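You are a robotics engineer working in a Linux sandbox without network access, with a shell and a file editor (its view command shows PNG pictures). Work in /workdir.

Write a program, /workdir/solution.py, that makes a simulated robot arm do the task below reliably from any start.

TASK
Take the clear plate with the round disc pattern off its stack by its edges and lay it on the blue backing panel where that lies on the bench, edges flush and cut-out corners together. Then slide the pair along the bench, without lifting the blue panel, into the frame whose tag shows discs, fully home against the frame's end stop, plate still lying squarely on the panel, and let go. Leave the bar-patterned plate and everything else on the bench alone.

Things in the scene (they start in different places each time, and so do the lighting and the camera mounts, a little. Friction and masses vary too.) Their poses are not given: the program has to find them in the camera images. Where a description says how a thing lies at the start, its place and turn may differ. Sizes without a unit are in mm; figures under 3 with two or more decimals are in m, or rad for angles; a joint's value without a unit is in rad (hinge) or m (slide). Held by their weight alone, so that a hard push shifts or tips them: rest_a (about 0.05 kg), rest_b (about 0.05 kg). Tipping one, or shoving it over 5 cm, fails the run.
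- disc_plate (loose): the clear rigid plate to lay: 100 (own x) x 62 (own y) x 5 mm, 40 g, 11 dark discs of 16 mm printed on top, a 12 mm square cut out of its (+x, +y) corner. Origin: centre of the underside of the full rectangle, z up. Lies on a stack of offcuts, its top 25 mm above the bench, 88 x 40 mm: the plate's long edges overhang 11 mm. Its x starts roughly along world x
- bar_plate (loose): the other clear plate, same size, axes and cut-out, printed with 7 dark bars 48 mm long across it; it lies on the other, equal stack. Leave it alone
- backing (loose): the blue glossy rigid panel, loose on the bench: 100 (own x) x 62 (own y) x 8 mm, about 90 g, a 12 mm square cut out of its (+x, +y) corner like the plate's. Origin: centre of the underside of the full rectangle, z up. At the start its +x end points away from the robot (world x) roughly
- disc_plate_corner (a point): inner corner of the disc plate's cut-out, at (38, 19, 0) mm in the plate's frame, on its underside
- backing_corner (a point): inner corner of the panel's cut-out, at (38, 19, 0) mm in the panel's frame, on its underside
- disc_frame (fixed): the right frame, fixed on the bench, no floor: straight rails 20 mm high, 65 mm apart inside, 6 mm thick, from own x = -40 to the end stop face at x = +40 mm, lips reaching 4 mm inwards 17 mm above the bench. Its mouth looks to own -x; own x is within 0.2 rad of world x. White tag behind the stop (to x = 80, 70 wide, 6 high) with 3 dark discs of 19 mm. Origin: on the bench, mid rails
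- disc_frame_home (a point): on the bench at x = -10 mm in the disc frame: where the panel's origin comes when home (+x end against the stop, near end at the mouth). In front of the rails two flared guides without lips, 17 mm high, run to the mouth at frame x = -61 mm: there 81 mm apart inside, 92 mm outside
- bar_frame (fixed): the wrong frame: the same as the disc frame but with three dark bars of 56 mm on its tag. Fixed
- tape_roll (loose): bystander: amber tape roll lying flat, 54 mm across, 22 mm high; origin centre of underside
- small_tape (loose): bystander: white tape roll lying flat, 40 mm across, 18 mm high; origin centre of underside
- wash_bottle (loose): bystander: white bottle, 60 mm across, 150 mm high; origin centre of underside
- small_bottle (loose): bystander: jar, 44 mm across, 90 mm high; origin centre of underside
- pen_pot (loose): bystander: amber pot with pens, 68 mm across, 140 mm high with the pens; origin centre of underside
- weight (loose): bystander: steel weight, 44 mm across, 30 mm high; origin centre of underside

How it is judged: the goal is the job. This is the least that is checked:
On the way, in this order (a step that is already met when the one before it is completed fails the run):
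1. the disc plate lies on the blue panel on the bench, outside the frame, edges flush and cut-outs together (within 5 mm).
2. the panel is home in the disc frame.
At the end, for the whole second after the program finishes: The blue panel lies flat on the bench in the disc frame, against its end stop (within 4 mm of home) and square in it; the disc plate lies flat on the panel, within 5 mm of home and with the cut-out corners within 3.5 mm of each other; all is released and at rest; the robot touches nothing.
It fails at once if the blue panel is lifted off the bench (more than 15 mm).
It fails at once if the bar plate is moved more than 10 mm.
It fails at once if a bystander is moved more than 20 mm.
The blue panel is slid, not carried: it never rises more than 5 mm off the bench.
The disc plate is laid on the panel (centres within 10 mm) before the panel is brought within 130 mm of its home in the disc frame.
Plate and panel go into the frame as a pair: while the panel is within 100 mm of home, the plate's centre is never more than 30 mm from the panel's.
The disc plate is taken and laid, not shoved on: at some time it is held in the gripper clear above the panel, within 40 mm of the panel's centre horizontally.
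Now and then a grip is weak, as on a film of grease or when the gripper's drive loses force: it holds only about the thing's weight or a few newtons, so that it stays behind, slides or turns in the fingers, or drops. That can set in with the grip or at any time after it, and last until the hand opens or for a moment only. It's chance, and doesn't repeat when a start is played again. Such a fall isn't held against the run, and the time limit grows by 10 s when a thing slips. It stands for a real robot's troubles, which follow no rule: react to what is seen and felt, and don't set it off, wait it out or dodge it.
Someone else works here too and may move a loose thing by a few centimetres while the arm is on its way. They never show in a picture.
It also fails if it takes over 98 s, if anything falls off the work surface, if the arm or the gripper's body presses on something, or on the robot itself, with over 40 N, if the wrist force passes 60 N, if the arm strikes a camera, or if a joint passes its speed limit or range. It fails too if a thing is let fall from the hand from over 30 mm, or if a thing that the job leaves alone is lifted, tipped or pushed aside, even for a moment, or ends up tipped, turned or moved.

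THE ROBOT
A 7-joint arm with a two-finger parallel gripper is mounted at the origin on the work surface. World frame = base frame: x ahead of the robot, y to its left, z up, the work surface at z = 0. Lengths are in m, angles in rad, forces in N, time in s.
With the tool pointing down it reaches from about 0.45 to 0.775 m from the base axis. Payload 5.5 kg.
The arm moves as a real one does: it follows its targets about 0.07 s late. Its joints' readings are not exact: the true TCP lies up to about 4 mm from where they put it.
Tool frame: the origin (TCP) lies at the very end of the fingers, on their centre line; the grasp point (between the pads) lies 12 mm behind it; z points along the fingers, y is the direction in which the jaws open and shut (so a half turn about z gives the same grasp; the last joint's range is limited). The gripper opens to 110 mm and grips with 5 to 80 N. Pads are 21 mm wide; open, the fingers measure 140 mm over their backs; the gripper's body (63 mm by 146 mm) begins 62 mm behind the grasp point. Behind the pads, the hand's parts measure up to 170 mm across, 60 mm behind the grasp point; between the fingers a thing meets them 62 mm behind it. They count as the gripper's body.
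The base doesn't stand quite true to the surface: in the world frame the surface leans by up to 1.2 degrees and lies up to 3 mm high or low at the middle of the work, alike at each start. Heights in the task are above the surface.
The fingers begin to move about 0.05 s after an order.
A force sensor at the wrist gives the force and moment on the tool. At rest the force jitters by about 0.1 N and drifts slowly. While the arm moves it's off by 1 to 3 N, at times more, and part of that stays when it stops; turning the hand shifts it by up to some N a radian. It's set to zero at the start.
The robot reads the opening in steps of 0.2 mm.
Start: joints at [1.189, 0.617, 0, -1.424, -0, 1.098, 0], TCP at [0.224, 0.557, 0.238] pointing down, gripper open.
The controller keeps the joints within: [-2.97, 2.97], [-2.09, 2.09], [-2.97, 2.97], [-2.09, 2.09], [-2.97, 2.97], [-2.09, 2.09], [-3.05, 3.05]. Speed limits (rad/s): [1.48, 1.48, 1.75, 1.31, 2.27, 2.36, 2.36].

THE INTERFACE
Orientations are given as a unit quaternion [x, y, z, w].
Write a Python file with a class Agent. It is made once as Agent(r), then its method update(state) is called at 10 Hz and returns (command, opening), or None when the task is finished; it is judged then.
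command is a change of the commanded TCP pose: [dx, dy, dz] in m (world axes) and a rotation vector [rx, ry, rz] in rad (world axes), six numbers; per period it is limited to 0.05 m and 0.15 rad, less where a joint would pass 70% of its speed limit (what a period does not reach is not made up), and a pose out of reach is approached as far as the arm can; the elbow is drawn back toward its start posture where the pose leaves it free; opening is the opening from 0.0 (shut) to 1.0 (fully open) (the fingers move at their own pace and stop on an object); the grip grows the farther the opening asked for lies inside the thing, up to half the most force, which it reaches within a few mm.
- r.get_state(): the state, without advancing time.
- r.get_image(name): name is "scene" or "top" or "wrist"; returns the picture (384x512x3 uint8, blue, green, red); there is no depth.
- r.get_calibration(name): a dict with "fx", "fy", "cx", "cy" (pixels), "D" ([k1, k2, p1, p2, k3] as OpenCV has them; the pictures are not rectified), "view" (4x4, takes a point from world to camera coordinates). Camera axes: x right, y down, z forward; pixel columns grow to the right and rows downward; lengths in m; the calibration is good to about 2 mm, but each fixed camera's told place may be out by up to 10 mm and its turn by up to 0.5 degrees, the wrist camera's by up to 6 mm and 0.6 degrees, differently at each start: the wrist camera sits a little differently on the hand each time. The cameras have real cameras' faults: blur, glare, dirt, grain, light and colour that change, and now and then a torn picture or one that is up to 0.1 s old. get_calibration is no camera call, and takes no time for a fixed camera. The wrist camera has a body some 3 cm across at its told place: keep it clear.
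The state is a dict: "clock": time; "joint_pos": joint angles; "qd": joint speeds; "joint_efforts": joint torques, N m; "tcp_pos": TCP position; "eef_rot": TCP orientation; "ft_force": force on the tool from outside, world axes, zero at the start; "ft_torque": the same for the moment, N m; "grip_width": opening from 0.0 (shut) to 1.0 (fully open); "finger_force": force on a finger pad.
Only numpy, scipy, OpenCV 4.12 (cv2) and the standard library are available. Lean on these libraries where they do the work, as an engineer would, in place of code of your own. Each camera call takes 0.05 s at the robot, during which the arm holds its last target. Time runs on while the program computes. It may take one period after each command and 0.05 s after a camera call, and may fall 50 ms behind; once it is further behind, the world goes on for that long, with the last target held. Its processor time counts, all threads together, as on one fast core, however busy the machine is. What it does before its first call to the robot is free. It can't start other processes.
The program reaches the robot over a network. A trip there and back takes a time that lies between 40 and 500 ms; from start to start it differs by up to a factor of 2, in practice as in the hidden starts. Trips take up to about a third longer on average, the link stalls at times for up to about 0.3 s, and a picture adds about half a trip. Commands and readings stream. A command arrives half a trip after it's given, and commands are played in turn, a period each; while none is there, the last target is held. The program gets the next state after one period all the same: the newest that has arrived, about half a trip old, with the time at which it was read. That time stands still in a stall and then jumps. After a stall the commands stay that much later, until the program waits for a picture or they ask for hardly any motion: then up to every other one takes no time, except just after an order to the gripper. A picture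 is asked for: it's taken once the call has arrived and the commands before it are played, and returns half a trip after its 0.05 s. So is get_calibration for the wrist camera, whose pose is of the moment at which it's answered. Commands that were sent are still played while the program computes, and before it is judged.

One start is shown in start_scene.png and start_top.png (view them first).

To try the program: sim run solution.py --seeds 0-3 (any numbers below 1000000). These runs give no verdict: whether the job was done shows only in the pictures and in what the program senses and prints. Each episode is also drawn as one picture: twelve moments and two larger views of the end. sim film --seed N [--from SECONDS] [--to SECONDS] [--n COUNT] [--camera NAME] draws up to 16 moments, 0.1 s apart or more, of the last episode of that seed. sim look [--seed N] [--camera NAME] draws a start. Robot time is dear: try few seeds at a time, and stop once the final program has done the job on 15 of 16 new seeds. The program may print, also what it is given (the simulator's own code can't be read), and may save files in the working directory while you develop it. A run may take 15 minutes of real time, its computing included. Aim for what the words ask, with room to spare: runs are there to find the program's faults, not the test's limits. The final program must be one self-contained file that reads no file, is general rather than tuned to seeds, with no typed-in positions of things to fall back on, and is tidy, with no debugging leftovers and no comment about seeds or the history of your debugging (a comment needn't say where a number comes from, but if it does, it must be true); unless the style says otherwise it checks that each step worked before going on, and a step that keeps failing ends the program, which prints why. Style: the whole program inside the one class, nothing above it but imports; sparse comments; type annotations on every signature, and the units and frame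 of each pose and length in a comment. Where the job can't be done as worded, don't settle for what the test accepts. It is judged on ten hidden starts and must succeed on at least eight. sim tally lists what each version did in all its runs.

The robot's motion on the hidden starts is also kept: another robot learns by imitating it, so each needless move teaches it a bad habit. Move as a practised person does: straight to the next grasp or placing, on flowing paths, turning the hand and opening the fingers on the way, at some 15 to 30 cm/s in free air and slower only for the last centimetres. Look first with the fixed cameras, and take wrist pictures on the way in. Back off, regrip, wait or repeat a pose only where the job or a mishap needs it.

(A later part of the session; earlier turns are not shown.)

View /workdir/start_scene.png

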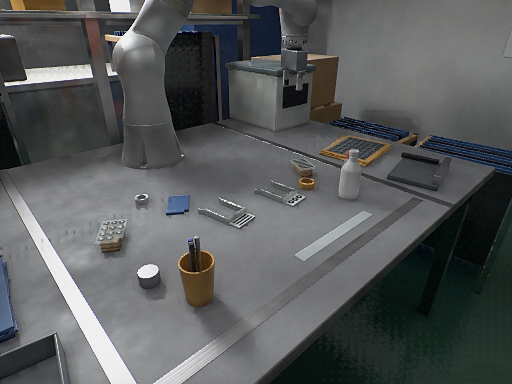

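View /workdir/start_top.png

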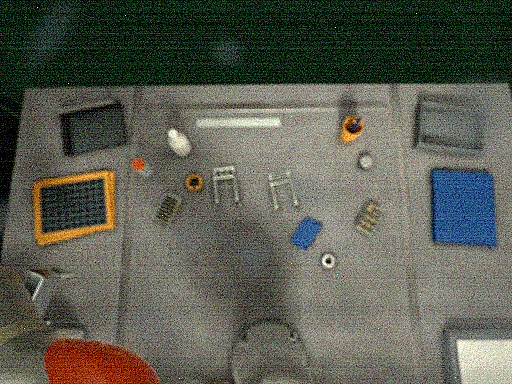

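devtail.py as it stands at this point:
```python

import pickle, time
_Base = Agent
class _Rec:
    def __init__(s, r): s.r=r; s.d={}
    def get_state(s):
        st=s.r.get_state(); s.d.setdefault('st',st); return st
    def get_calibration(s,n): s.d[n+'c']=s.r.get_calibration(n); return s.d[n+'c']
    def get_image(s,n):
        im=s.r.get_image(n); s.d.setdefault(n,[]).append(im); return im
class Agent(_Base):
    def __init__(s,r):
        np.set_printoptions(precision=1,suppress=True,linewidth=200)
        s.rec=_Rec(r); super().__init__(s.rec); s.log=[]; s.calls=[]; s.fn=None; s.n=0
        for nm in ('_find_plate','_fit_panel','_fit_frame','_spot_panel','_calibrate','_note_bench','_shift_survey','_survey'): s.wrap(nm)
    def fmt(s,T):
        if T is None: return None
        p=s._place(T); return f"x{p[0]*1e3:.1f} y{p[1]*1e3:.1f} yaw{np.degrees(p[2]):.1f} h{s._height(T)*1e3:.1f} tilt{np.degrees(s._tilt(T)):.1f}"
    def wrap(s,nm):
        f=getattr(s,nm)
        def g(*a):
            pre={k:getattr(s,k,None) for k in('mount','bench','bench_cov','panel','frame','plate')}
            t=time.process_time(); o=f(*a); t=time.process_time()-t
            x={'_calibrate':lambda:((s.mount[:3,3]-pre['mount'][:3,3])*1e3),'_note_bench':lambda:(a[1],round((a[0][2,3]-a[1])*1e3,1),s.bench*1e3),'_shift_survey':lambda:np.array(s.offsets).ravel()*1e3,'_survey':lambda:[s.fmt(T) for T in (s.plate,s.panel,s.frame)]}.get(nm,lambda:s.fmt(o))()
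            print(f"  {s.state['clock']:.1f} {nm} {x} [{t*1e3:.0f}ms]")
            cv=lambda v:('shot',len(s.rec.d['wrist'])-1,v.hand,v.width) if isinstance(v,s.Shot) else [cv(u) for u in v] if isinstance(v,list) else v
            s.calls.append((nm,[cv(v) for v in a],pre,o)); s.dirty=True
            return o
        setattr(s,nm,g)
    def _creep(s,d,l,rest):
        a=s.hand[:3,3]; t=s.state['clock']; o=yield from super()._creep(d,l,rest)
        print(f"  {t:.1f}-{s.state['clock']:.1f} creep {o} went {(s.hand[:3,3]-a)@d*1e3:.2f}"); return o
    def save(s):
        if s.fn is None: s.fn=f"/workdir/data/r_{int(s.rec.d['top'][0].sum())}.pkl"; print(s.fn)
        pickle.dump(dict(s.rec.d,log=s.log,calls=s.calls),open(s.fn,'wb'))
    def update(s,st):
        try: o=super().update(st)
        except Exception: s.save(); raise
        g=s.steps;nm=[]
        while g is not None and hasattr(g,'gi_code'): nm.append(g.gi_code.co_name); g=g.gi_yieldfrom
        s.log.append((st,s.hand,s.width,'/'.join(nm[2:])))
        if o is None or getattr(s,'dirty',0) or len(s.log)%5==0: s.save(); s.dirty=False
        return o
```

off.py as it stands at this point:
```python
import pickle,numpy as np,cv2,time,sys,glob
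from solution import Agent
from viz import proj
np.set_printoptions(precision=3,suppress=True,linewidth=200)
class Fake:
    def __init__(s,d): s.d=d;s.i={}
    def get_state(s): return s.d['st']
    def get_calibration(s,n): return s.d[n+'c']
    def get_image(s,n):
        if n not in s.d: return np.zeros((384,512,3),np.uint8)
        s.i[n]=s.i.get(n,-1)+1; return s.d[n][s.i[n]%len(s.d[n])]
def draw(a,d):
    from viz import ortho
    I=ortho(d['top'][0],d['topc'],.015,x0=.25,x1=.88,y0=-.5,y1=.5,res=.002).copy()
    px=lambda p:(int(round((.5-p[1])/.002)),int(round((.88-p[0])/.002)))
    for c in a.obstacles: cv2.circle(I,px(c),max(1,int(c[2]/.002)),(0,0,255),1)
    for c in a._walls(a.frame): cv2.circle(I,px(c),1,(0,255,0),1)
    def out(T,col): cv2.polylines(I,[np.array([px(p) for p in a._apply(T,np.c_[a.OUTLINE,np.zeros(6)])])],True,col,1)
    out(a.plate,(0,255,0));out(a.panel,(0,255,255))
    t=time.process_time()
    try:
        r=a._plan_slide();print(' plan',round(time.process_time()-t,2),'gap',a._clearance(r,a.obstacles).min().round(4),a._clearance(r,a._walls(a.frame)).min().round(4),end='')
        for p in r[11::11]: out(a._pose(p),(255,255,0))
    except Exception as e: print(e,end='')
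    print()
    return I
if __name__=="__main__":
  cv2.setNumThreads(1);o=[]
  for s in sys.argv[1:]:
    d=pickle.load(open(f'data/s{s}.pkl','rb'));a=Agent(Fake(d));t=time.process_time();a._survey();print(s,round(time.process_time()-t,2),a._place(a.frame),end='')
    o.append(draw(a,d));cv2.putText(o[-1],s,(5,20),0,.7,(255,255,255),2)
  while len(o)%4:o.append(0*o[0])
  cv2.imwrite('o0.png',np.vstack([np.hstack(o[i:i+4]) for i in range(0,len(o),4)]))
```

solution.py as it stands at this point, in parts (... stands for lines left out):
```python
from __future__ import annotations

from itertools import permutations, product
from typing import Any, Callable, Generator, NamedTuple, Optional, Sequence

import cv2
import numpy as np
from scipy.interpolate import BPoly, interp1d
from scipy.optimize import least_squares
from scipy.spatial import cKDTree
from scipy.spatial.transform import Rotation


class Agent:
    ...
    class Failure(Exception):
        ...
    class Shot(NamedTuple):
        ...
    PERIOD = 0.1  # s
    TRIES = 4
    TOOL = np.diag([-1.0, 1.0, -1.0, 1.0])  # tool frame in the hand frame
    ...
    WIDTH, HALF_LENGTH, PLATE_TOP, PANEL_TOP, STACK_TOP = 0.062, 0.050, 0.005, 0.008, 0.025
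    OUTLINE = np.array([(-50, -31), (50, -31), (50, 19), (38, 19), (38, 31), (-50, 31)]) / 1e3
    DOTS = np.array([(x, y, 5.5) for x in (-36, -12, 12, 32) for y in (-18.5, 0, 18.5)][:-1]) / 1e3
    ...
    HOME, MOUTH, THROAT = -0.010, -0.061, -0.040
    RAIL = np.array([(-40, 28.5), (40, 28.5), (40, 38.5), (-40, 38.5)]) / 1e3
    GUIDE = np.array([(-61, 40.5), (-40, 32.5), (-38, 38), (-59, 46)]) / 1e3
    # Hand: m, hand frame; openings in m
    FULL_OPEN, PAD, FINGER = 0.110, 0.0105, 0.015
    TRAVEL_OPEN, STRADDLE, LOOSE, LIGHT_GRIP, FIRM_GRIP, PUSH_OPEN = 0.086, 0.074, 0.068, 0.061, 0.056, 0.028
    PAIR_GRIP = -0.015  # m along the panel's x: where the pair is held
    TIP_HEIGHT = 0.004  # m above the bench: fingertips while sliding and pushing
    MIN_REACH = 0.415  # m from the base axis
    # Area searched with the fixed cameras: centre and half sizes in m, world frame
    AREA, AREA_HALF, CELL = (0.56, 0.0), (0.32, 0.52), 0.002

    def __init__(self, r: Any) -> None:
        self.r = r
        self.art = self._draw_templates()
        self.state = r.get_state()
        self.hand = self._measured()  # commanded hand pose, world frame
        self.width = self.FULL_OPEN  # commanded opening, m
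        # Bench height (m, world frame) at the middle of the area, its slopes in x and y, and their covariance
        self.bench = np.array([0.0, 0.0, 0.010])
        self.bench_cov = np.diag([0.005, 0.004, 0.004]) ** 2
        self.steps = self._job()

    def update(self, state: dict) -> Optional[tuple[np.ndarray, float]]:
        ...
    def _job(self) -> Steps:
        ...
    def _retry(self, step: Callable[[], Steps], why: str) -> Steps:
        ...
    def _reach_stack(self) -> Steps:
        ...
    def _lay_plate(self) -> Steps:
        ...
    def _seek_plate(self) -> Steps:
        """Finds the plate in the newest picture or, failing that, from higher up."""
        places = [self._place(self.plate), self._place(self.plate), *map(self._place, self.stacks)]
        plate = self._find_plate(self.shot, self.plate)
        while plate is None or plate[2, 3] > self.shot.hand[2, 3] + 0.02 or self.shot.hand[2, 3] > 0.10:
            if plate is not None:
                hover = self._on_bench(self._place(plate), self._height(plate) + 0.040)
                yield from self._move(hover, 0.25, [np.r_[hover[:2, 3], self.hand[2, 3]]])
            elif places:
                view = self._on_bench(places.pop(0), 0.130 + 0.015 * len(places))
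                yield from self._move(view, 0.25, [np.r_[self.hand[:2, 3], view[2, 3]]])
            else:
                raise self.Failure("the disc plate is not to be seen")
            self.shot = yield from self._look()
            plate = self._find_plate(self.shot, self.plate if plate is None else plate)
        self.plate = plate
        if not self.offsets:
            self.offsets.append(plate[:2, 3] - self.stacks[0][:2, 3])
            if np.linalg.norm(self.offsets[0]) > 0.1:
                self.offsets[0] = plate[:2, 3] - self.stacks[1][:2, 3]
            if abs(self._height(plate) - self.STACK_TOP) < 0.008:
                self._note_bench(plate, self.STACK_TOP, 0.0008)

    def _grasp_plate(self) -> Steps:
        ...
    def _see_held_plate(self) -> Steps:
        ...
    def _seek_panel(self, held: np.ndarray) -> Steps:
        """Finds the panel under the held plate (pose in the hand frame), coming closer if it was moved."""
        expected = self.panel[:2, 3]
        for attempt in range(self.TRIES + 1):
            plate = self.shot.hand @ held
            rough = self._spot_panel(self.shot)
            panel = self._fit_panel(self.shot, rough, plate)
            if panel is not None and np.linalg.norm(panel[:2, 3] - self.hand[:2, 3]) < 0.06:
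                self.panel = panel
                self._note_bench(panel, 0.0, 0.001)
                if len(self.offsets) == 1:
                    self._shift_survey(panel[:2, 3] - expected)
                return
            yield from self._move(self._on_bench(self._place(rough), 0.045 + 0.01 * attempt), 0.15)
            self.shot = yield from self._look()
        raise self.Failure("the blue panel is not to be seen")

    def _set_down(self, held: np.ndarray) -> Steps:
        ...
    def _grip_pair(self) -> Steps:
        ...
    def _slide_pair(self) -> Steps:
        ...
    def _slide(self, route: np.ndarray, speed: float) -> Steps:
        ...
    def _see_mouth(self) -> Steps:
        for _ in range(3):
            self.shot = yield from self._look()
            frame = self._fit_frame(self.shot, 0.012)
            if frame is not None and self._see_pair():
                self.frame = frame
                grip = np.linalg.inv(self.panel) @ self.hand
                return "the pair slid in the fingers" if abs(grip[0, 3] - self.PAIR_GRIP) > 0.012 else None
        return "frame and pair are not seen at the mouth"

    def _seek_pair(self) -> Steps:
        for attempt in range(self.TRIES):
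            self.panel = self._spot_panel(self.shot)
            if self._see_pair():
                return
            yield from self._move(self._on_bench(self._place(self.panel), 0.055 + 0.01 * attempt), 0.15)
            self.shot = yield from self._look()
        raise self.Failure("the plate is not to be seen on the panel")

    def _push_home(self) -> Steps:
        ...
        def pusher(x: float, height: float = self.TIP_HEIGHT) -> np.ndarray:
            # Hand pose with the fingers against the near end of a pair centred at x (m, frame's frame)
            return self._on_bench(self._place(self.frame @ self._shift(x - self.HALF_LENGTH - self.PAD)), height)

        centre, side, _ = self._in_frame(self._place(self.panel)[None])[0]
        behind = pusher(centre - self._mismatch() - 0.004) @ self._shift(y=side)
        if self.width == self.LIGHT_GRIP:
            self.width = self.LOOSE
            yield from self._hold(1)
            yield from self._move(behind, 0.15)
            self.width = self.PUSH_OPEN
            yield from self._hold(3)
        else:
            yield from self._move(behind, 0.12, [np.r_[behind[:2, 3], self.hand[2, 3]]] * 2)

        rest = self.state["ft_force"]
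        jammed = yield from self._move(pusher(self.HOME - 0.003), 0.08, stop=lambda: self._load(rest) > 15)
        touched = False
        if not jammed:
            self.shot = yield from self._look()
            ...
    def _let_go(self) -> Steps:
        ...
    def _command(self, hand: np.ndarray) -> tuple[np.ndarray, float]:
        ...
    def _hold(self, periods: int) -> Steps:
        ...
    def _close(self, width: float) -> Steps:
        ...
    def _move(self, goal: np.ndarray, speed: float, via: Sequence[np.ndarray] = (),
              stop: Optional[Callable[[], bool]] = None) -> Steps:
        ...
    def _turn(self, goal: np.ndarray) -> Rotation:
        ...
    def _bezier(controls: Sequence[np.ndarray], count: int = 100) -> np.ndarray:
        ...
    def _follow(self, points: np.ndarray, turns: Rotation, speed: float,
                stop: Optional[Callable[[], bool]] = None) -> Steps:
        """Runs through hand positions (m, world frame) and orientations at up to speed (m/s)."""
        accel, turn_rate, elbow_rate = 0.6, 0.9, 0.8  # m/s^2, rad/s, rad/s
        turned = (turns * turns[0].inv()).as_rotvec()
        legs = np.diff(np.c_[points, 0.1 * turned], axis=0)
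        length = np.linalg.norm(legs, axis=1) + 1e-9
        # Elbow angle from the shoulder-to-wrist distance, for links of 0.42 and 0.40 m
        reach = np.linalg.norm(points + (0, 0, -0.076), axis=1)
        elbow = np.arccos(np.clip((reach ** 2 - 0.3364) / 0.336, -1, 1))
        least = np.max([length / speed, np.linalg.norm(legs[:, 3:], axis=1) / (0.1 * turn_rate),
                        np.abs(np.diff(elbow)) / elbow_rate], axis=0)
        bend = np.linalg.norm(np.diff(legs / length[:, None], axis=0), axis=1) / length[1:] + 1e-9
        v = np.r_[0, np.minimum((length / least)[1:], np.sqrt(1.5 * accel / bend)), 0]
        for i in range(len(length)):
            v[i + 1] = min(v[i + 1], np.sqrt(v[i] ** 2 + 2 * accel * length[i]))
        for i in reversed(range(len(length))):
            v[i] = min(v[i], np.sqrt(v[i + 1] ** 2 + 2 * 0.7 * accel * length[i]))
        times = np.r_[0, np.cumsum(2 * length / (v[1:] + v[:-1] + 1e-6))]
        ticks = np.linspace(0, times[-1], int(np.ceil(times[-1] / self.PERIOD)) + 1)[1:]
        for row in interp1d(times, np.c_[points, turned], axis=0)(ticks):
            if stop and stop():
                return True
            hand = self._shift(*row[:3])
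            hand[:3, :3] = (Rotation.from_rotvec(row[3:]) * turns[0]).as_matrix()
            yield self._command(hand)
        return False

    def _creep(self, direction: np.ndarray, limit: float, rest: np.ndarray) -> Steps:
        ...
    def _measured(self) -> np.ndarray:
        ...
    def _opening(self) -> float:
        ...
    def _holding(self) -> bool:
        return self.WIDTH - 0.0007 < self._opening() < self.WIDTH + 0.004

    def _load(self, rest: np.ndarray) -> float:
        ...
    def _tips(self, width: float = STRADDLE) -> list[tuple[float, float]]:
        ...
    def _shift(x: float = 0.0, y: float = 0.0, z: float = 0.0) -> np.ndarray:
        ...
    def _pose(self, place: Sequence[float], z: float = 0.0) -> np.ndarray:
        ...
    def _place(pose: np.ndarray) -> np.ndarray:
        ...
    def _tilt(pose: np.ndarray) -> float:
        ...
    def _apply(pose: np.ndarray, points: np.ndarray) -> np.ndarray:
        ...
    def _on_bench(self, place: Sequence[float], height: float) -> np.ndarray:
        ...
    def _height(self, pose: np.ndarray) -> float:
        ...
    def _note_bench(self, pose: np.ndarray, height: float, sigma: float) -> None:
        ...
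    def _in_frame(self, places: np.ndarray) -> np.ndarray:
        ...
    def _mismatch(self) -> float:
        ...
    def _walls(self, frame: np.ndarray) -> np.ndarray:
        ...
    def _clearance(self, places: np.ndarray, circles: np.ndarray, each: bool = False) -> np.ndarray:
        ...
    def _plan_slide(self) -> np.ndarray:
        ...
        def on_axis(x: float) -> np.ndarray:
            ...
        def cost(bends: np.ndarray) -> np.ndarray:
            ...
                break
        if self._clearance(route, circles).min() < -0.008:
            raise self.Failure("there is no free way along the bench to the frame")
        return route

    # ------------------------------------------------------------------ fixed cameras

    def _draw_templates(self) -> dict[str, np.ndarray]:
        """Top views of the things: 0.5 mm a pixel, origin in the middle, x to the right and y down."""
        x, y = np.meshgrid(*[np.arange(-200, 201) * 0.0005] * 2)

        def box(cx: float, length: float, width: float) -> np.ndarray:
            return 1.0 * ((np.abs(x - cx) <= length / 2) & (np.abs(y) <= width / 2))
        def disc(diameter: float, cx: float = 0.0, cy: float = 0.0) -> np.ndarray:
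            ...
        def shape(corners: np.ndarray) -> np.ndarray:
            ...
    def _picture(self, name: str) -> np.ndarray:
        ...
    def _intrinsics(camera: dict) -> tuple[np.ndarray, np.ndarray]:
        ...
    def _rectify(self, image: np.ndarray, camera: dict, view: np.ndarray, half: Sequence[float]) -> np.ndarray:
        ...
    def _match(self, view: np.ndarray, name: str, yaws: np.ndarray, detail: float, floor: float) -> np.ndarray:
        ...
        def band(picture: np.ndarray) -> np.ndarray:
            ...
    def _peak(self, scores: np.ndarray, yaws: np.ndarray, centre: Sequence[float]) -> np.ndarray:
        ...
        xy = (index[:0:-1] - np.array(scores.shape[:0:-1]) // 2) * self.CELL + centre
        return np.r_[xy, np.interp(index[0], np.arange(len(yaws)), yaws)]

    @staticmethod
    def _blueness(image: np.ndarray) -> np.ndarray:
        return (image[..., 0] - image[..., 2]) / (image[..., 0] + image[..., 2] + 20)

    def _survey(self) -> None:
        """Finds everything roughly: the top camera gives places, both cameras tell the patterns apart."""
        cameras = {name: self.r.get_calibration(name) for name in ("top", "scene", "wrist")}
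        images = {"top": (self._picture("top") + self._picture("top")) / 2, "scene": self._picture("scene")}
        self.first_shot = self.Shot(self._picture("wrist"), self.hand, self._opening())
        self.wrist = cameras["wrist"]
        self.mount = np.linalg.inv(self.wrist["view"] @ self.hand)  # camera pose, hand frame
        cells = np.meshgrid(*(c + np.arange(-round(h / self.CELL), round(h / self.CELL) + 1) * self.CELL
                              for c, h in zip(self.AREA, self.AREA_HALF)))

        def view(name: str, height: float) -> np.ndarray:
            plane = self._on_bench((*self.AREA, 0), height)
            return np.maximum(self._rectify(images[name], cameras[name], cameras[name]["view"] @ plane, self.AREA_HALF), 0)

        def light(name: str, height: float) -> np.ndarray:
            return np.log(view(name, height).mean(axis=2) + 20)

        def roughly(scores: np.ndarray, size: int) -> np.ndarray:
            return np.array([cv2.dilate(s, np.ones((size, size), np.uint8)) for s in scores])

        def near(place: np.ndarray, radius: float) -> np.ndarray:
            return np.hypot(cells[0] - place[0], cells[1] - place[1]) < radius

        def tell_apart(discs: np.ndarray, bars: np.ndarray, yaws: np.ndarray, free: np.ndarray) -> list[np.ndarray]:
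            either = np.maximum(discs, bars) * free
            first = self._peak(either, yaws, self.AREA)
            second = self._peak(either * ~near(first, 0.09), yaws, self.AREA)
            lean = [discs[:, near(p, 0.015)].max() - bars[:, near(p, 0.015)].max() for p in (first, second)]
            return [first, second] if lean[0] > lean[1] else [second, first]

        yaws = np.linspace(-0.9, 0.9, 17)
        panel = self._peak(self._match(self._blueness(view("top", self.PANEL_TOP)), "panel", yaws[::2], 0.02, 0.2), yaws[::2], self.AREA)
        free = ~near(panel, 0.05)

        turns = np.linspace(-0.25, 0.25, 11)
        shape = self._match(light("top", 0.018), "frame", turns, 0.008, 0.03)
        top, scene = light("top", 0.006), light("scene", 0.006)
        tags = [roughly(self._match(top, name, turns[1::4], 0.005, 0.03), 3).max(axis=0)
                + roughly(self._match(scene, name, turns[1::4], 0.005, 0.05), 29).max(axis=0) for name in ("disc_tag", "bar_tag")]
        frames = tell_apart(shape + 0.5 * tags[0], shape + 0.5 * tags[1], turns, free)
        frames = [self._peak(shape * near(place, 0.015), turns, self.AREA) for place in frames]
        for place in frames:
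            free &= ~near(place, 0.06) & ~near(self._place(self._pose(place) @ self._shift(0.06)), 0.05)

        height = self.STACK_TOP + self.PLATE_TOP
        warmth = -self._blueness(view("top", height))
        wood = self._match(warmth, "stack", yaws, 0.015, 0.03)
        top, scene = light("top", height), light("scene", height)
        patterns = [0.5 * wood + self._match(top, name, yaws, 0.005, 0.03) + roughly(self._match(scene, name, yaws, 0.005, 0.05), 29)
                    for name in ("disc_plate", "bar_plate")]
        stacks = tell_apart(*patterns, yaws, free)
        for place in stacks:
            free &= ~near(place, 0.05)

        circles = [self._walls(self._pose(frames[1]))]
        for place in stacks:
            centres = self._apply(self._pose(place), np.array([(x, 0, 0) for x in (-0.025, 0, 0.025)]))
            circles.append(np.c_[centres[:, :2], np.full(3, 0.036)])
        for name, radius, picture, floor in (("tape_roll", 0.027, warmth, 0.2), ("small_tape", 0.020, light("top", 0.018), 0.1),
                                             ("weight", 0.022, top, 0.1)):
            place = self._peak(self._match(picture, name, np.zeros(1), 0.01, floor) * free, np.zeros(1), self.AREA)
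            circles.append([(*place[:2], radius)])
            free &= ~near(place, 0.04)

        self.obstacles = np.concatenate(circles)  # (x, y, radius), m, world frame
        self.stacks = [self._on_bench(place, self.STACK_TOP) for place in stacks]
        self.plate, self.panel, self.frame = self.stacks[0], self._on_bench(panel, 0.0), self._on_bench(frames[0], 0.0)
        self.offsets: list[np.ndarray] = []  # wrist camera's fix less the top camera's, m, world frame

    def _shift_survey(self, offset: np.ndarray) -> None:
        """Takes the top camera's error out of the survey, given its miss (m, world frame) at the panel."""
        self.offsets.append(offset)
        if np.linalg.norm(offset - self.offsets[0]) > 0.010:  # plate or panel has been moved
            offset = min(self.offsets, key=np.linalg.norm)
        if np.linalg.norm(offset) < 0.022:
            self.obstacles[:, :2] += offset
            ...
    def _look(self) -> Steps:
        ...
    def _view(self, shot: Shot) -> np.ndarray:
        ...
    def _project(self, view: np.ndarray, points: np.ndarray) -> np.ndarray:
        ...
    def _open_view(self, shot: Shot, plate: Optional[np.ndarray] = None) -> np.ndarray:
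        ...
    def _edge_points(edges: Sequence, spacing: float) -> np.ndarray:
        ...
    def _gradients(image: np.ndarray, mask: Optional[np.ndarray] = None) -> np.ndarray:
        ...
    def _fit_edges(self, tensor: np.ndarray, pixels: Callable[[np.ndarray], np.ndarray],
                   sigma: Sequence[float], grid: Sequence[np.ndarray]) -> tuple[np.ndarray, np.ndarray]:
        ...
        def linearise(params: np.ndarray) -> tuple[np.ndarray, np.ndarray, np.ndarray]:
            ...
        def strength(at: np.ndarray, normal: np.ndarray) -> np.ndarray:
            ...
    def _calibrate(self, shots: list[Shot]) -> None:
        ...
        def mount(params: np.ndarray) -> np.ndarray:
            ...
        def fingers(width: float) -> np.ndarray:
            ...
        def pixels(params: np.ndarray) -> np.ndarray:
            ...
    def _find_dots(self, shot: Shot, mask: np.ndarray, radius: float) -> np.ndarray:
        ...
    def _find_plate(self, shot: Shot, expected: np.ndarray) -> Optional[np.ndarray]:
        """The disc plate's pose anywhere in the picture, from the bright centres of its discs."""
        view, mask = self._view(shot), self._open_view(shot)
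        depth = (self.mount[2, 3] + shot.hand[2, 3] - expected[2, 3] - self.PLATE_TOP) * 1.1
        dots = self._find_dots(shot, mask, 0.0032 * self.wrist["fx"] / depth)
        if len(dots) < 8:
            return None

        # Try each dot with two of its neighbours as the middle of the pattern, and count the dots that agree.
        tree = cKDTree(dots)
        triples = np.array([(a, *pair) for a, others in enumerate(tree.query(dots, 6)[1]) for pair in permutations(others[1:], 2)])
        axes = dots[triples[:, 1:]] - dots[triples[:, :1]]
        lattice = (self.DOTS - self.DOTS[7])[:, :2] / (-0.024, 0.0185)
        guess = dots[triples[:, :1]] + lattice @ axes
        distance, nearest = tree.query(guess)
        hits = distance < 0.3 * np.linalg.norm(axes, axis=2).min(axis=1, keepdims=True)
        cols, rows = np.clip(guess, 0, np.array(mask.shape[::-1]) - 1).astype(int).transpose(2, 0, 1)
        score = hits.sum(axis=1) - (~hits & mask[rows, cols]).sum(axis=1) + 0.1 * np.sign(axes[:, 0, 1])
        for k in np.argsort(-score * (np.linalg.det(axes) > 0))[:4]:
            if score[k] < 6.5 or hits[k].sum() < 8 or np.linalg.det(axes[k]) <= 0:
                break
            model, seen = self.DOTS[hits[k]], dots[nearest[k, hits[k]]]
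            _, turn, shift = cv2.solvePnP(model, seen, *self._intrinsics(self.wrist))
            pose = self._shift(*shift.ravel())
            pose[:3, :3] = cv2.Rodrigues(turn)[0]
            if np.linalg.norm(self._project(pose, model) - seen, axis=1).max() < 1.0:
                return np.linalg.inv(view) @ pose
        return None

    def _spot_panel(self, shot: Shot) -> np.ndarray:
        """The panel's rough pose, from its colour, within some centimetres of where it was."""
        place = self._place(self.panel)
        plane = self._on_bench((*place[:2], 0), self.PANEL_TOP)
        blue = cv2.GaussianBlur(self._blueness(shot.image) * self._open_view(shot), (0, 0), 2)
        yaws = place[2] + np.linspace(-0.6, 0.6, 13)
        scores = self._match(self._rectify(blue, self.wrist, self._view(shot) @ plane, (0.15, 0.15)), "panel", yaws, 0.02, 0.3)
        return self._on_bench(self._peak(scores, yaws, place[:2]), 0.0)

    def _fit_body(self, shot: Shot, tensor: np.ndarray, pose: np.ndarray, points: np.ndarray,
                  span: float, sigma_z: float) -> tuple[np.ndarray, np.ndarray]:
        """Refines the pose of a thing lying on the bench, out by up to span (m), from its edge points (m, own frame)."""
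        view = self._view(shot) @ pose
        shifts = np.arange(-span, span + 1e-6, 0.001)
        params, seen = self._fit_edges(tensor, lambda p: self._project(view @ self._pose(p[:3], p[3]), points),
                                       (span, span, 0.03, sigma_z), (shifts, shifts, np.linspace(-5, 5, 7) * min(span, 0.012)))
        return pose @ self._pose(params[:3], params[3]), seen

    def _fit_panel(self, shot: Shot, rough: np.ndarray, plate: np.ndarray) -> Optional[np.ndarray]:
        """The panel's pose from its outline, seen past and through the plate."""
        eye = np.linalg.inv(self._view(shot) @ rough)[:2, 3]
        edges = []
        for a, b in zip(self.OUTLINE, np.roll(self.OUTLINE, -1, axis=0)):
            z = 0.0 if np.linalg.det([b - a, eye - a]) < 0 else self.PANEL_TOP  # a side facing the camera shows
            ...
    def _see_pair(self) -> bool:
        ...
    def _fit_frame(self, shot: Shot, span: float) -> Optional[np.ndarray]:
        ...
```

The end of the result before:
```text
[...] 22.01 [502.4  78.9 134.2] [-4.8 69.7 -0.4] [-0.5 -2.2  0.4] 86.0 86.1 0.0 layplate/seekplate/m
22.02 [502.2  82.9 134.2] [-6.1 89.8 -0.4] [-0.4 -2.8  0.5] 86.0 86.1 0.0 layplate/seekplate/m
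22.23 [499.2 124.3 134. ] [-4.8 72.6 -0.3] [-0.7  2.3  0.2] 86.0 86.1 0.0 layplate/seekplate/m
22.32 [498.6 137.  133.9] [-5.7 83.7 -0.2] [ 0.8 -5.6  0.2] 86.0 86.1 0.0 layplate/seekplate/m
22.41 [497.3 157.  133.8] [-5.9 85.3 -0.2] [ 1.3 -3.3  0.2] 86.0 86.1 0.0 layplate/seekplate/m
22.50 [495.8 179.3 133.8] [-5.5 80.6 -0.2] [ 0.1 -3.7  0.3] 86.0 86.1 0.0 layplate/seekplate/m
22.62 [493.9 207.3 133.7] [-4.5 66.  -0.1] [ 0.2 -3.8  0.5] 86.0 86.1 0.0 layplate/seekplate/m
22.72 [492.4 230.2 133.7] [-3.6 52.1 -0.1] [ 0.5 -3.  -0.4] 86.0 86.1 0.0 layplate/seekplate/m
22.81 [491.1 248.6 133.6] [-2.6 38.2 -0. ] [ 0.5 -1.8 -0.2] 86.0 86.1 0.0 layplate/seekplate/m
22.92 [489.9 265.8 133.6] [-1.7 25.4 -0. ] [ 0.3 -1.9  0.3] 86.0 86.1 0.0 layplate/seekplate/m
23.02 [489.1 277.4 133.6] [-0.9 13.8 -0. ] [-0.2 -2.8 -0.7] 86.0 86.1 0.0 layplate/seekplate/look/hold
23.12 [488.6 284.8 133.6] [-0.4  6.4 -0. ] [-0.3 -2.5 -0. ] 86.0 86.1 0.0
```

```bash
cd /workdir; cat > rp.py <<'E'
import pickle,numpy as np,cv2,sys,time
from off import *
def load(s):
    d=pickle.load(open(f'data/r{s}.pkl','rb'));a=Agent(Fake(d));a.wrist=d['wristc'];return d,a
def shot(a,d,v):
    if isinstance(v,list): return [shot(a,d,u) for u in v]
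    if isinstance(v,tuple) and isinstance(v[0],str):
        a.r.i['wrist']=(v[1] if len(v)<5 else v[4])-1; return a.Shot(a._picture('wrist'),v[2],v[3])
    return v
def fmt(s,T):
    if T is None: return None
    p=s._place(T); return f"x{p[0]*1e3:.1f} y{p[1]*1e3:.1f} yaw{np.degrees(p[2]):.1f} h{s._height(T)*1e3:.1f} tilt{np.degrees(s._tilt(T)):.1f}"
def replay(s,names=('_find_plate','_fit_panel','_fit_frame'),verbose=True):
    d,a=load(s);out=[]
    fe=a._fit_edges;fd=a._find_dots;cap={}
    def fe2(t,px,*k):
        p,seen=fe(t,px,*k);cap['e']=(px(p)[:,0],seen);return p,seen
    def fd2(*k): cap['d']=fd(*k);return cap['d']
    a._fit_edges=fe2;a._find_dots=fd2
    for nm,args,pre,o in d['calls']:
        if nm not in names: continue
        for k,v in pre.items(): setattr(a,k,v)
        A=[shot(a,d,v) for v in args];cap.clear();t=time.process_time();r=getattr(a,nm)(*A);t=time.process_time()-t
        if verbose: print(s,nm,fmt(a,r),'| was',fmt(a,o),f'{t*1e3:.0f}ms',cap['e'][1].sum() if 'e' in cap else '')
        I=A[0].image;I=np.clip(I*130/np.median(I),0,255).astype(np.uint8)
        if 'e' in cap:
            for p,k in zip(*cap['e']):
                if 0<=p[0]<511 and 0<=p[1]<383: I[int(p[1]+.5),int(p[0]+.5)]=(0,255,0) if k else (0,0,255)
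        for p in cap.get('d',[]): cv2.circle(I,tuple(np.rint(p).astype(int)),2,(0,0,255),-1)
        cv2.putText(I,f'{s}{nm} {r is not None}',(5,20),0,.6,(0,255,255),1);out.append((I,r,nm))
    return out
def sheet(o,n=4,f='o0.png'):
    o=list(o)
    while len(o)%n:o.append(0*o[0])
    cv2.imwrite(f,np.vstack([np.hstack(o[i:i+n]) for i in range(0,len(o),n)]))
if __name__=="__main__":
    sheet([x[0] for s in sys.argv[1:] for x in replay(s)])
E
python3 rp.py 7
```

View /workdir/o0.png

```text
7 _find_plate x495.7 y-209.7 yaw177.5 h25.7 tilt0.6 | was x495.7 y-209.7 yaw177.5 h25.7 tilt0.6 27ms 
7 _find_plate None | was None 42ms 
7 _find_plate None | was None 50ms 
7 _find_plate None | was None 52ms 
7 _find_plate None | was None 49ms 
7 _find_plate None | was None 10ms
```

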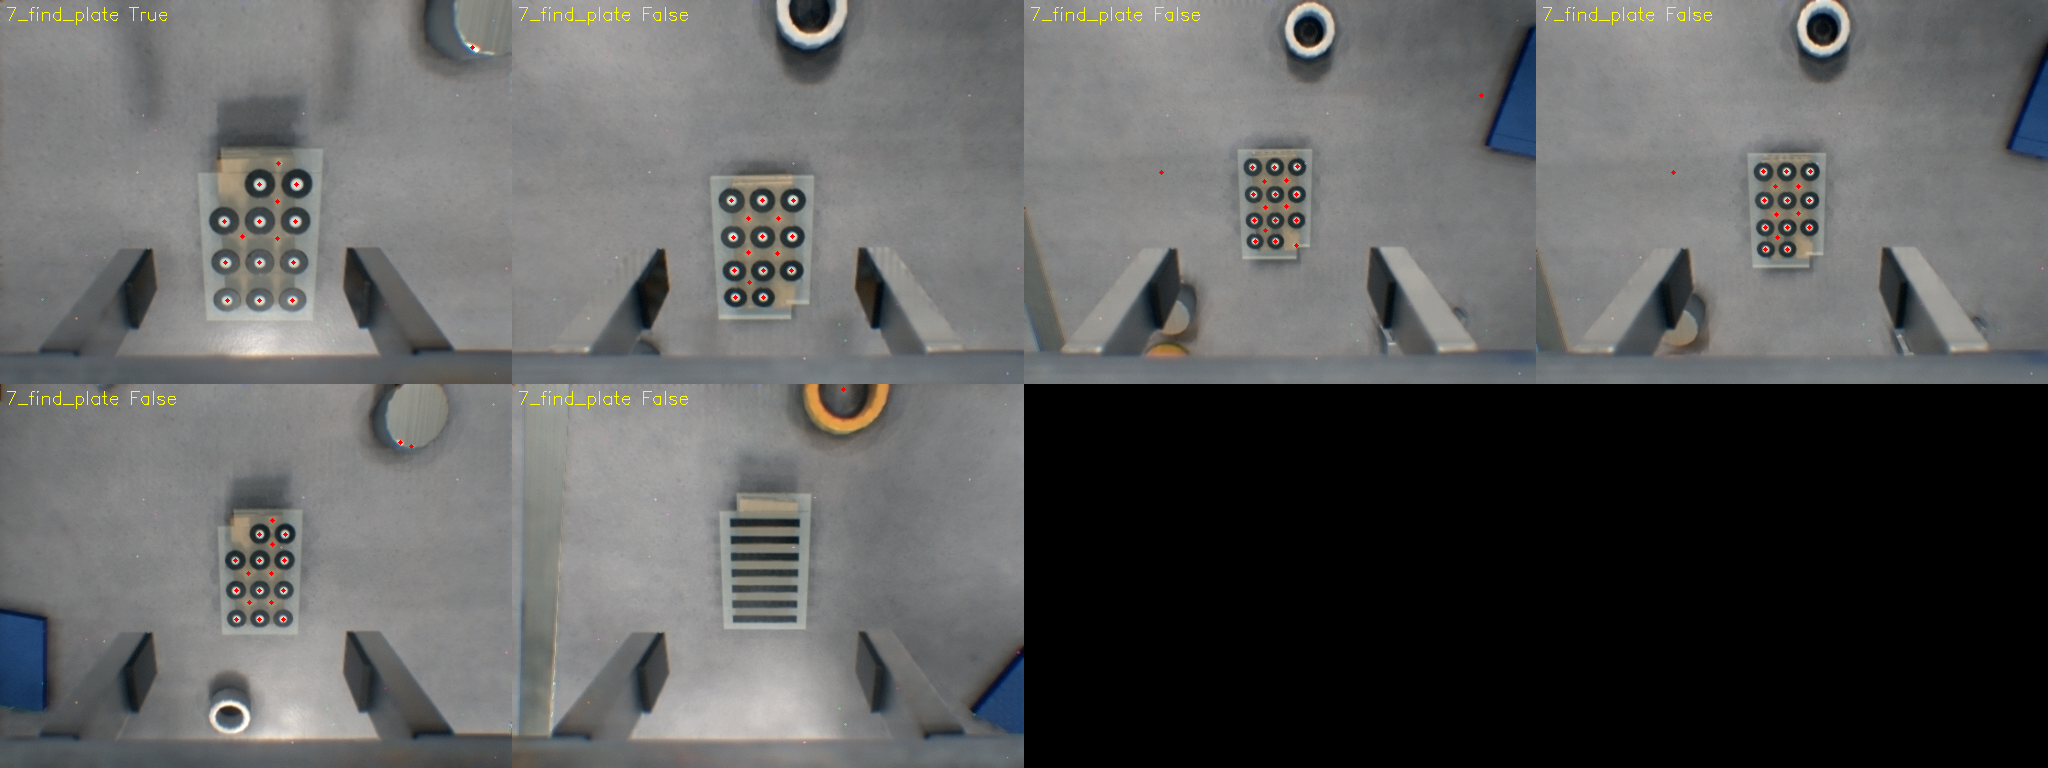

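```bash
cd /workdir; cat > ed.py <<'E'
import re
def rep(*pairs,f='/workdir/solution.py'):
    t=open(f).read()
    for a,b in zip(pairs[::2],pairs[1::2]):
        assert t.count(a)==1,(t.count(a),a); t=t.replace(a,b)
    open(f,'w').write(t)
def method(name,src,f='/workdir/solution.py'):
    t=open(f).read()
    m=re.search(r'(?ms)^    def '+name+r'\(.*?(?=^    def |^    @|^    # -----|\Z)',t); assert m,name
    open(f,'w').write(t[:m.start()]+(src.strip('\n')+'\n\n' if src else '')+t[m.end():])
E
python3 - <<'E'
from ed import *
rep("tree.query(dots, 6)[1]","tree.query(dots, min(len(dots), 11))[1]",
"(np.linalg.det(axes) > 0))[:4]","(np.linalg.det(axes) > 0))[:8]",
"self.WIDTH - 0.0007 < self._opening() < self.WIDTH + 0.004","max(self.width + 0.0004, self.WIDTH - 0.002) < self._opening() < self.WIDTH + 0.004",
"        self.art = self._draw_templates()\n","        self.templates = self._make_templates()\n",
"from scipy.interpolate","from scipy.fft import irfft2, rfft2\nfrom scipy.interpolate",
"""    AREA, AREA_HALF, CELL = (0.56, 0.0), (0.32, 0.52), 0.002
""","""    AREA, CELL, AREA_CELLS, NEAR_CELLS = (0.56, 0.0), 0.002, (540, 360), (160, 160)
    YAWS, FRAME_YAWS = np.linspace(-0.9, 0.9, 19), np.linspace(-0.25, 0.25, 11)
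""","centre and half sizes in m, world frame","centre in m, world frame; cell size in m; cells along y and x",
"""        for row in interp1d(times, np.c_[points, turned], axis=0)(ticks):
""","""        rows = interp1d(times, np.c_[points, turned], axis=0)(ticks)
        for row in (rows[:-1] + rows[1:]) / 2:
""","""int(np.ceil(times[-1] / self.PERIOD)) + 1)[1:]""","""int(np.ceil(times[-1] / self.PERIOD)) + 1)
        ticks = np.r_[ticks, times[-1]]""")
method('_draw_templates','''
    def _make_templates(self) -> dict[str, tuple[np.ndarray, float]]:
        """Top views of the things: their spectra for each yaw, and the size (m) of the detail that counts."""
        x, y = np.meshgrid(*[np.arange(-200, 201) * 0.0005] * 2)  # m, own frame

        def box(cx: float, length: float, width: float) -> np.ndarray:
            return 1.0 * ((np.abs(x - cx) <= length / 2) & (np.abs(y) <= width / 2))

        def disc(diameter: float, cx: float = 0.0, cy: float = 0.0) -> np.ndarray:
            return 1.0 * (np.hypot(x - cx, y - cy) <= diameter / 2)

        def shape(corners: np.ndarray) -> np.ndarray:
            return cv2.fillPoly(np.zeros_like(x), [np.rint(corners / 0.0005 + 200).astype(np.int32)], 1.0)

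        def bank(picture: np.ndarray, yaws: Sequence[float], detail: float,
                 cells: tuple[int, int] = self.AREA_CELLS) -> tuple[np.ndarray, float]:
            picture, spectra = cv2.GaussianBlur(picture.astype(np.float32), (0, 0), 2), []
            for yaw in yaws:
                warp = cv2.getRotationMatrix2D((200, 200), -np.degrees(yaw), 0.0005 / self.CELL)
                warp[:, 2] += np.array(cells[::-1]) // 2 - 200
                template = self._band(cv2.warpAffine(picture, warp, cells[::-1]), detail)
                spectra.append(rfft2(np.fft.ifftshift(template / (40 * np.linalg.norm(template)))).conj())
            return np.array(spectra), detail

        outline, tag = shape(self.OUTLINE), box(0.063, 0.034, 0.070)
        side = shape(self.RAIL) + 0.5 * shape(self.GUIDE)
        discs = sum(disc(0.016, *dot[:2]) - 1.5 * disc(0.0064, *dot[:2]) for dot in self.DOTS)
        bars = sum(box(cx, 0.006, 0.048) for cx in np.linspace(-0.042, 0.030, 7))
        tag_discs = sum(disc(0.019, 0.063, cy) - disc(0.0076, 0.063, cy) for cy in (-0.0215, 0, 0.0215))
        tag_bars = sum(box(cx, 0.005, 0.056) for cx in (0.053, 0.063, 0.073))
        return {
            "panel": bank(outline, self.YAWS, 0.02),
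            "panel_near": bank(outline, self.YAWS, 0.02, self.NEAR_CELLS),
            "stack": bank(box(0, 0.088, 0.040), self.YAWS, 0.015),
            "disc_plate": bank(0.3 * outline - discs, self.YAWS, 0.005),
            "bar_plate": bank(0.3 * outline - bars, self.YAWS, 0.005),
            "frame": bank(side + side[::-1] + box(0.043, 0.006, 0.077) + 0.5 * tag, self.FRAME_YAWS, 0.008),
            "disc_tag": bank(0.5 * tag - tag_discs, self.FRAME_YAWS[1::2], 0.005),
            "bar_tag": bank(0.5 * tag - tag_bars, self.FRAME_YAWS[1::2], 0.005),
            "small_tape": bank(disc(0.040) - 2 * disc(0.020), [0], 0.01),
            "tape_roll": bank(disc(0.054) - disc(0.028), [0], 0.01),
            "weight": bank(disc(0.044), [0], 0.01),
        }
''')
method('_rectify','''
    def _rectify(self, image: np.ndarray, camera: dict, view: np.ndarray, cells: tuple[int, int]) -> np.ndarray:
        """Top view, centred on its origin, of the plane z = 0 of the frame that view takes to the camera."""
        to_plane = self.CELL * np.array([[1, 0, -cells[1] // 2], [0, 1, -cells[0] // 2], [0, 0, 1 / self.CELL]])
        maps = cv2.initUndistortRectifyMap(*self._intrinsics(camera), np.linalg.inv(view[:3, [0, 1, 3]] @ to_plane),
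                                           np.eye(3), cells[::-1], cv2.CV_32FC1)
        return cv2.remap(image, *maps, cv2.INTER_CUBIC, borderMode=cv2.BORDER_REPLICATE)

    def _band(self, picture: np.ndarray, detail: float) -> np.ndarray:
        return cv2.GaussianBlur(picture, (0, 0), 0.6) - cv2.GaussianBlur(picture, (0, 0), detail / self.CELL)
''')
method('_match','''
    def _match(self, view: np.ndarray, name: str, floor: float) -> np.ndarray:
        """Likeness to a template for each yaw and cell; contrast below floor counts for less."""
        spectra, detail = self.templates[name]
        view = self._band(view, detail)
        return irfft2(spectra * rfft2(view / np.sqrt(cv2.blur(view ** 2, (31, 31)) + floor ** 2)))
''')
method('_survey','''
    def _survey(self) -> None:
        """Finds everything roughly: the top camera gives places, both cameras tell the patterns apart."""
        cameras = {name: self.r.get_calibration(name) for name in ("top", "scene", "wrist")}
        images = {"top": (self._picture("top") + self._picture("top")) / 2, "scene": self._picture("scene")}
        self.first_shot = self.Shot(self._picture("wrist"), self.hand, self._opening())
        self.wrist = cameras["wrist"]
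        self.mount = np.linalg.inv(self.wrist["view"] @ self.hand)  # camera pose, hand frame
        x, y = np.meshgrid(*(c + (np.arange(n) - n // 2) * self.CELL for c, n in zip(self.AREA, self.AREA_CELLS[::-1])))

        def view(name: str, height: float) -> np.ndarray:
            plane = cameras[name]["view"] @ self._on_bench((*self.AREA, 0), height)
            return np.maximum(self._rectify(images[name], cameras[name], plane, self.AREA_CELLS), 0)

        def light(name: str, height: float) -> np.ndarray:
            return np.log(view(name, height) @ np.full(3, 1 / 3, np.float32) + 20)

        def roughly(scores: np.ndarray, cells: int) -> np.ndarray:
            return np.array([cv2.dilate(s, np.ones((cells, cells), np.uint8)) for s in scores])

        def near(place: np.ndarray, radius: float) -> np.ndarray:
            return (x - place[0]) ** 2 + (y - place[1]) ** 2 < radius ** 2

        def tell_apart(discs: np.ndarray, bars: np.ndarray, yaws: np.ndarray) -> list[np.ndarray]:
            either = np.maximum(discs, bars) * free
            first = self._peak(either, yaws, self.AREA)
            second = self._peak(either * ~near(first, 0.09), yaws, self.AREA)
            lean = [discs[:, near(p, 0.015)].max() - bars[:, near(p, 0.015)].max() for p in (first, second)]
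            self.dbg.append((np.array(lean), np.array([either[:, near(p, 0.015)].max() for p in (first, second)] + [(either * ~near(first, .09) * ~near(second, .09)).max()])))
            return [first, second] if lean[0] > lean[1] else [second, first]

        self.dbg = []
        free = (np.hypot(x, y) > 0.3) & (np.hypot(x, y) < 0.85) & (x > 0.26) & (np.abs(y) < 0.5)
        panel = self._peak(self._match(self._blueness(view("top", self.PANEL_TOP)), "panel", 0.2) * free, self.YAWS, self.AREA)
        free &= ~near(panel, 0.05)

        shape = self._match(light("top", 0.018), "frame", 0.03)
        top, scene = light("top", 0.006), light("scene", 0.006)
        tags = [roughly(self._match(top, name, 0.03).max(axis=0, keepdims=True), 3)
                + roughly(self._match(scene, name, 0.05).max(axis=0, keepdims=True), 29) for name in ("disc_tag", "bar_tag")]
        frames = tell_apart(shape + 0.5 * tags[0], shape + 0.5 * tags[1], self.FRAME_YAWS)
        frames = [self._peak(shape * near(place, 0.015), self.FRAME_YAWS, self.AREA) for place in frames]
        for place in frames:
            free &= ~near(place, 0.06) & ~near(self._place(self._pose(place) @ self._shift(0.06)), 0.05)

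        height = self.STACK_TOP + self.PLATE_TOP
        warmth = -self._blueness(view("top", height))
        wood = self._match(warmth, "stack", 0.02)
        top, scene = light("top", height), light("scene", height)
        stacks = tell_apart(*(0.25 * wood + self._match(top, name, 0.02) + roughly(self._match(scene, name, 0.05), 29)
                              for name in ("disc_plate", "bar_plate")), self.YAWS)
        circles = [self._walls(self._pose(frames[1]))]
        for place, radius in zip(stacks, (0.028, 0.036)):
            centres = self._apply(self._pose(place), np.linspace((-0.025, 0, 0), (0.025, 0, 0), 3))
            circles.append(np.c_[centres[:, :2], np.full(3, radius)])
            free &= ~near(place, 0.05)

        # The tape roll looks much like the pen pot, so two such rings are taken.
        amber = self._match(warmth, "tape_roll", 0.2)
        for scores, radius in ((amber, 0.027), (amber, 0.027), (self._match(light("top", 0.018), "small_tape", 0.1), 0.020),
                               (self._match(top, "weight", 0.1), 0.022)):
            place = self._peak(scores * free, np.zeros(1), self.AREA)
            circles.append([(*place[:2], radius)])
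            free &= ~near(place, 0.045)

        self.obstacles = np.concatenate(circles)  # (x, y, radius), m, world frame
        self.stacks = [self._on_bench(place, self.STACK_TOP) for place in stacks]
        self.plate, self.panel, self.frame = self.stacks[0], self._on_bench(panel, 0.0), self._on_bench(frames[0], 0.0)
        self.offsets: list[np.ndarray] = []  # wrist camera's fix less the top camera's, m, world frame
''')
method('_spot_panel','''
    def _spot_panel(self, shot: Shot) -> np.ndarray:
        """The panel's rough pose, from its colour, within some centimetres of where it was."""
        plane = self._on_bench(self._place(self.panel), self.PANEL_TOP)
        blue = cv2.GaussianBlur(self._blueness(shot.image) * self._open_view(shot), (0, 0), 2)
        scores = self._match(self._rectify(blue, self.wrist, self._view(shot) @ plane, self.NEAR_CELLS), "panel_near", 0.3)
        return self._on_bench(self._place(plane @ self._pose(self._peak(scores, self.YAWS, (0, 0)))), 0.0)
''')
rep("print(s,round(time.process_time()-t,2),a._place(a.frame),end='')","print(s,round(time.process_time()-t,2),*[np.round(np.r_[x],2) for x in getattr(a,'dbg',[])],end='')",
"d=pickle.load(open(f'data/s{s}.pkl','rb'))","d=pickle.load(open((glob.glob(f'data/s{s}.pkl')+[f'data/r{s}.pkl'])[0],'rb'))",f='off.py')
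E
python3 rp.py 7; OMP_NUM_THREADS=1 python3 off.py $(seq 0 11)
```

```text
7 _find_plate x519.7 y-210.8 yaw-2.5 h25.5 tilt0.6 | was x495.7 y-209.7 yaw177.5 h25.7 tilt0.6 25ms 
7 _find_plate x520.2 y-210.6 yaw-2.4 h25.2 tilt0.8 | was None 30ms 
7 _find_plate x521.1 y-210.4 yaw-2.4 h25.5 tilt0.8 | was None 36ms 
7 _find_plate x521.2 y-210.5 yaw-2.4 h25.5 tilt0.9 | was None 27ms 
7 _find_plate x519.6 y-211.1 yaw-2.5 h25.3 tilt0.4 | was None 28ms 
7 _find_plate None | was None 6ms 
0 1.52 [-0.31  0.25  1.76  1.6   0.46] [-0.69  0.4   1.53  1.09  0.48] plan 0.01 gap 0.0377 0.0024
1 1.29 [ 0.18 -0.12  1.46  1.44  0.63] [-0.71  0.44  1.51  1.27  0.5 ] plan 0.01 gap 0.0552 0.0024
2 1.26 [ 0.31 -0.2   1.68  1.52  0.5 ] [-0.82  0.54  1.48  1.02  0.56] plan 0.01 gap 0.0581 0.0024
3 1.3 [-0.15  0.12  1.57  1.47  0.49] [-0.69  0.43  1.44  0.92  0.49] plan 0.01 gap 0.0515 0.0024
4 0.76 [ 0.35 -0.2   1.78  1.64  0.53] [-0.77  0.38  1.57  1.14  0.52] plan 0.01 gap 0.0187 0.0024
5 0.6 [-0.26  0.18  1.61  1.56  0.56] [-0.63  0.53  1.26  1.06  0.51] plan 0.03 gap 0.0609 0.0024
6 0.95 [ 0.22 -0.05  1.55  1.4   0.51] [-0.8   0.57  1.61  1.18  0.53]there is no free way along the bench to the frame
7 1.2 [ 0.32 -0.31  1.65  1.61  0.53] [-0.85  0.6   1.7   1.3   0.44] plan 0.01 gap 0.0254 0.0024
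8 1.33 [ 0.17 -0.17  1.66  1.55  0.53] [-0.66  0.31  1.5   1.04  0.45] plan 0.01 gap 0.1148 0.0024
9 1.28 [ 0.2  -0.29  1.36  1.26  0.46] [-0.79  0.58  1.49  1.17  0.51] plan 0.01 gap 0.0884 0.0024
10 1.36 [ 0.27 -0.21  1.69  1.55  0.53] [-0.74  0.59  1.61  1.14  0.51] plan 0.01 gap 0.0538 0.0024
11 1.34 [ 0.28 -0.27  1.59  1.38  0.39] [-0.9   0.27  1.62  0.55  0.49] plan 0.01 gap 0.0456 0.0024
```

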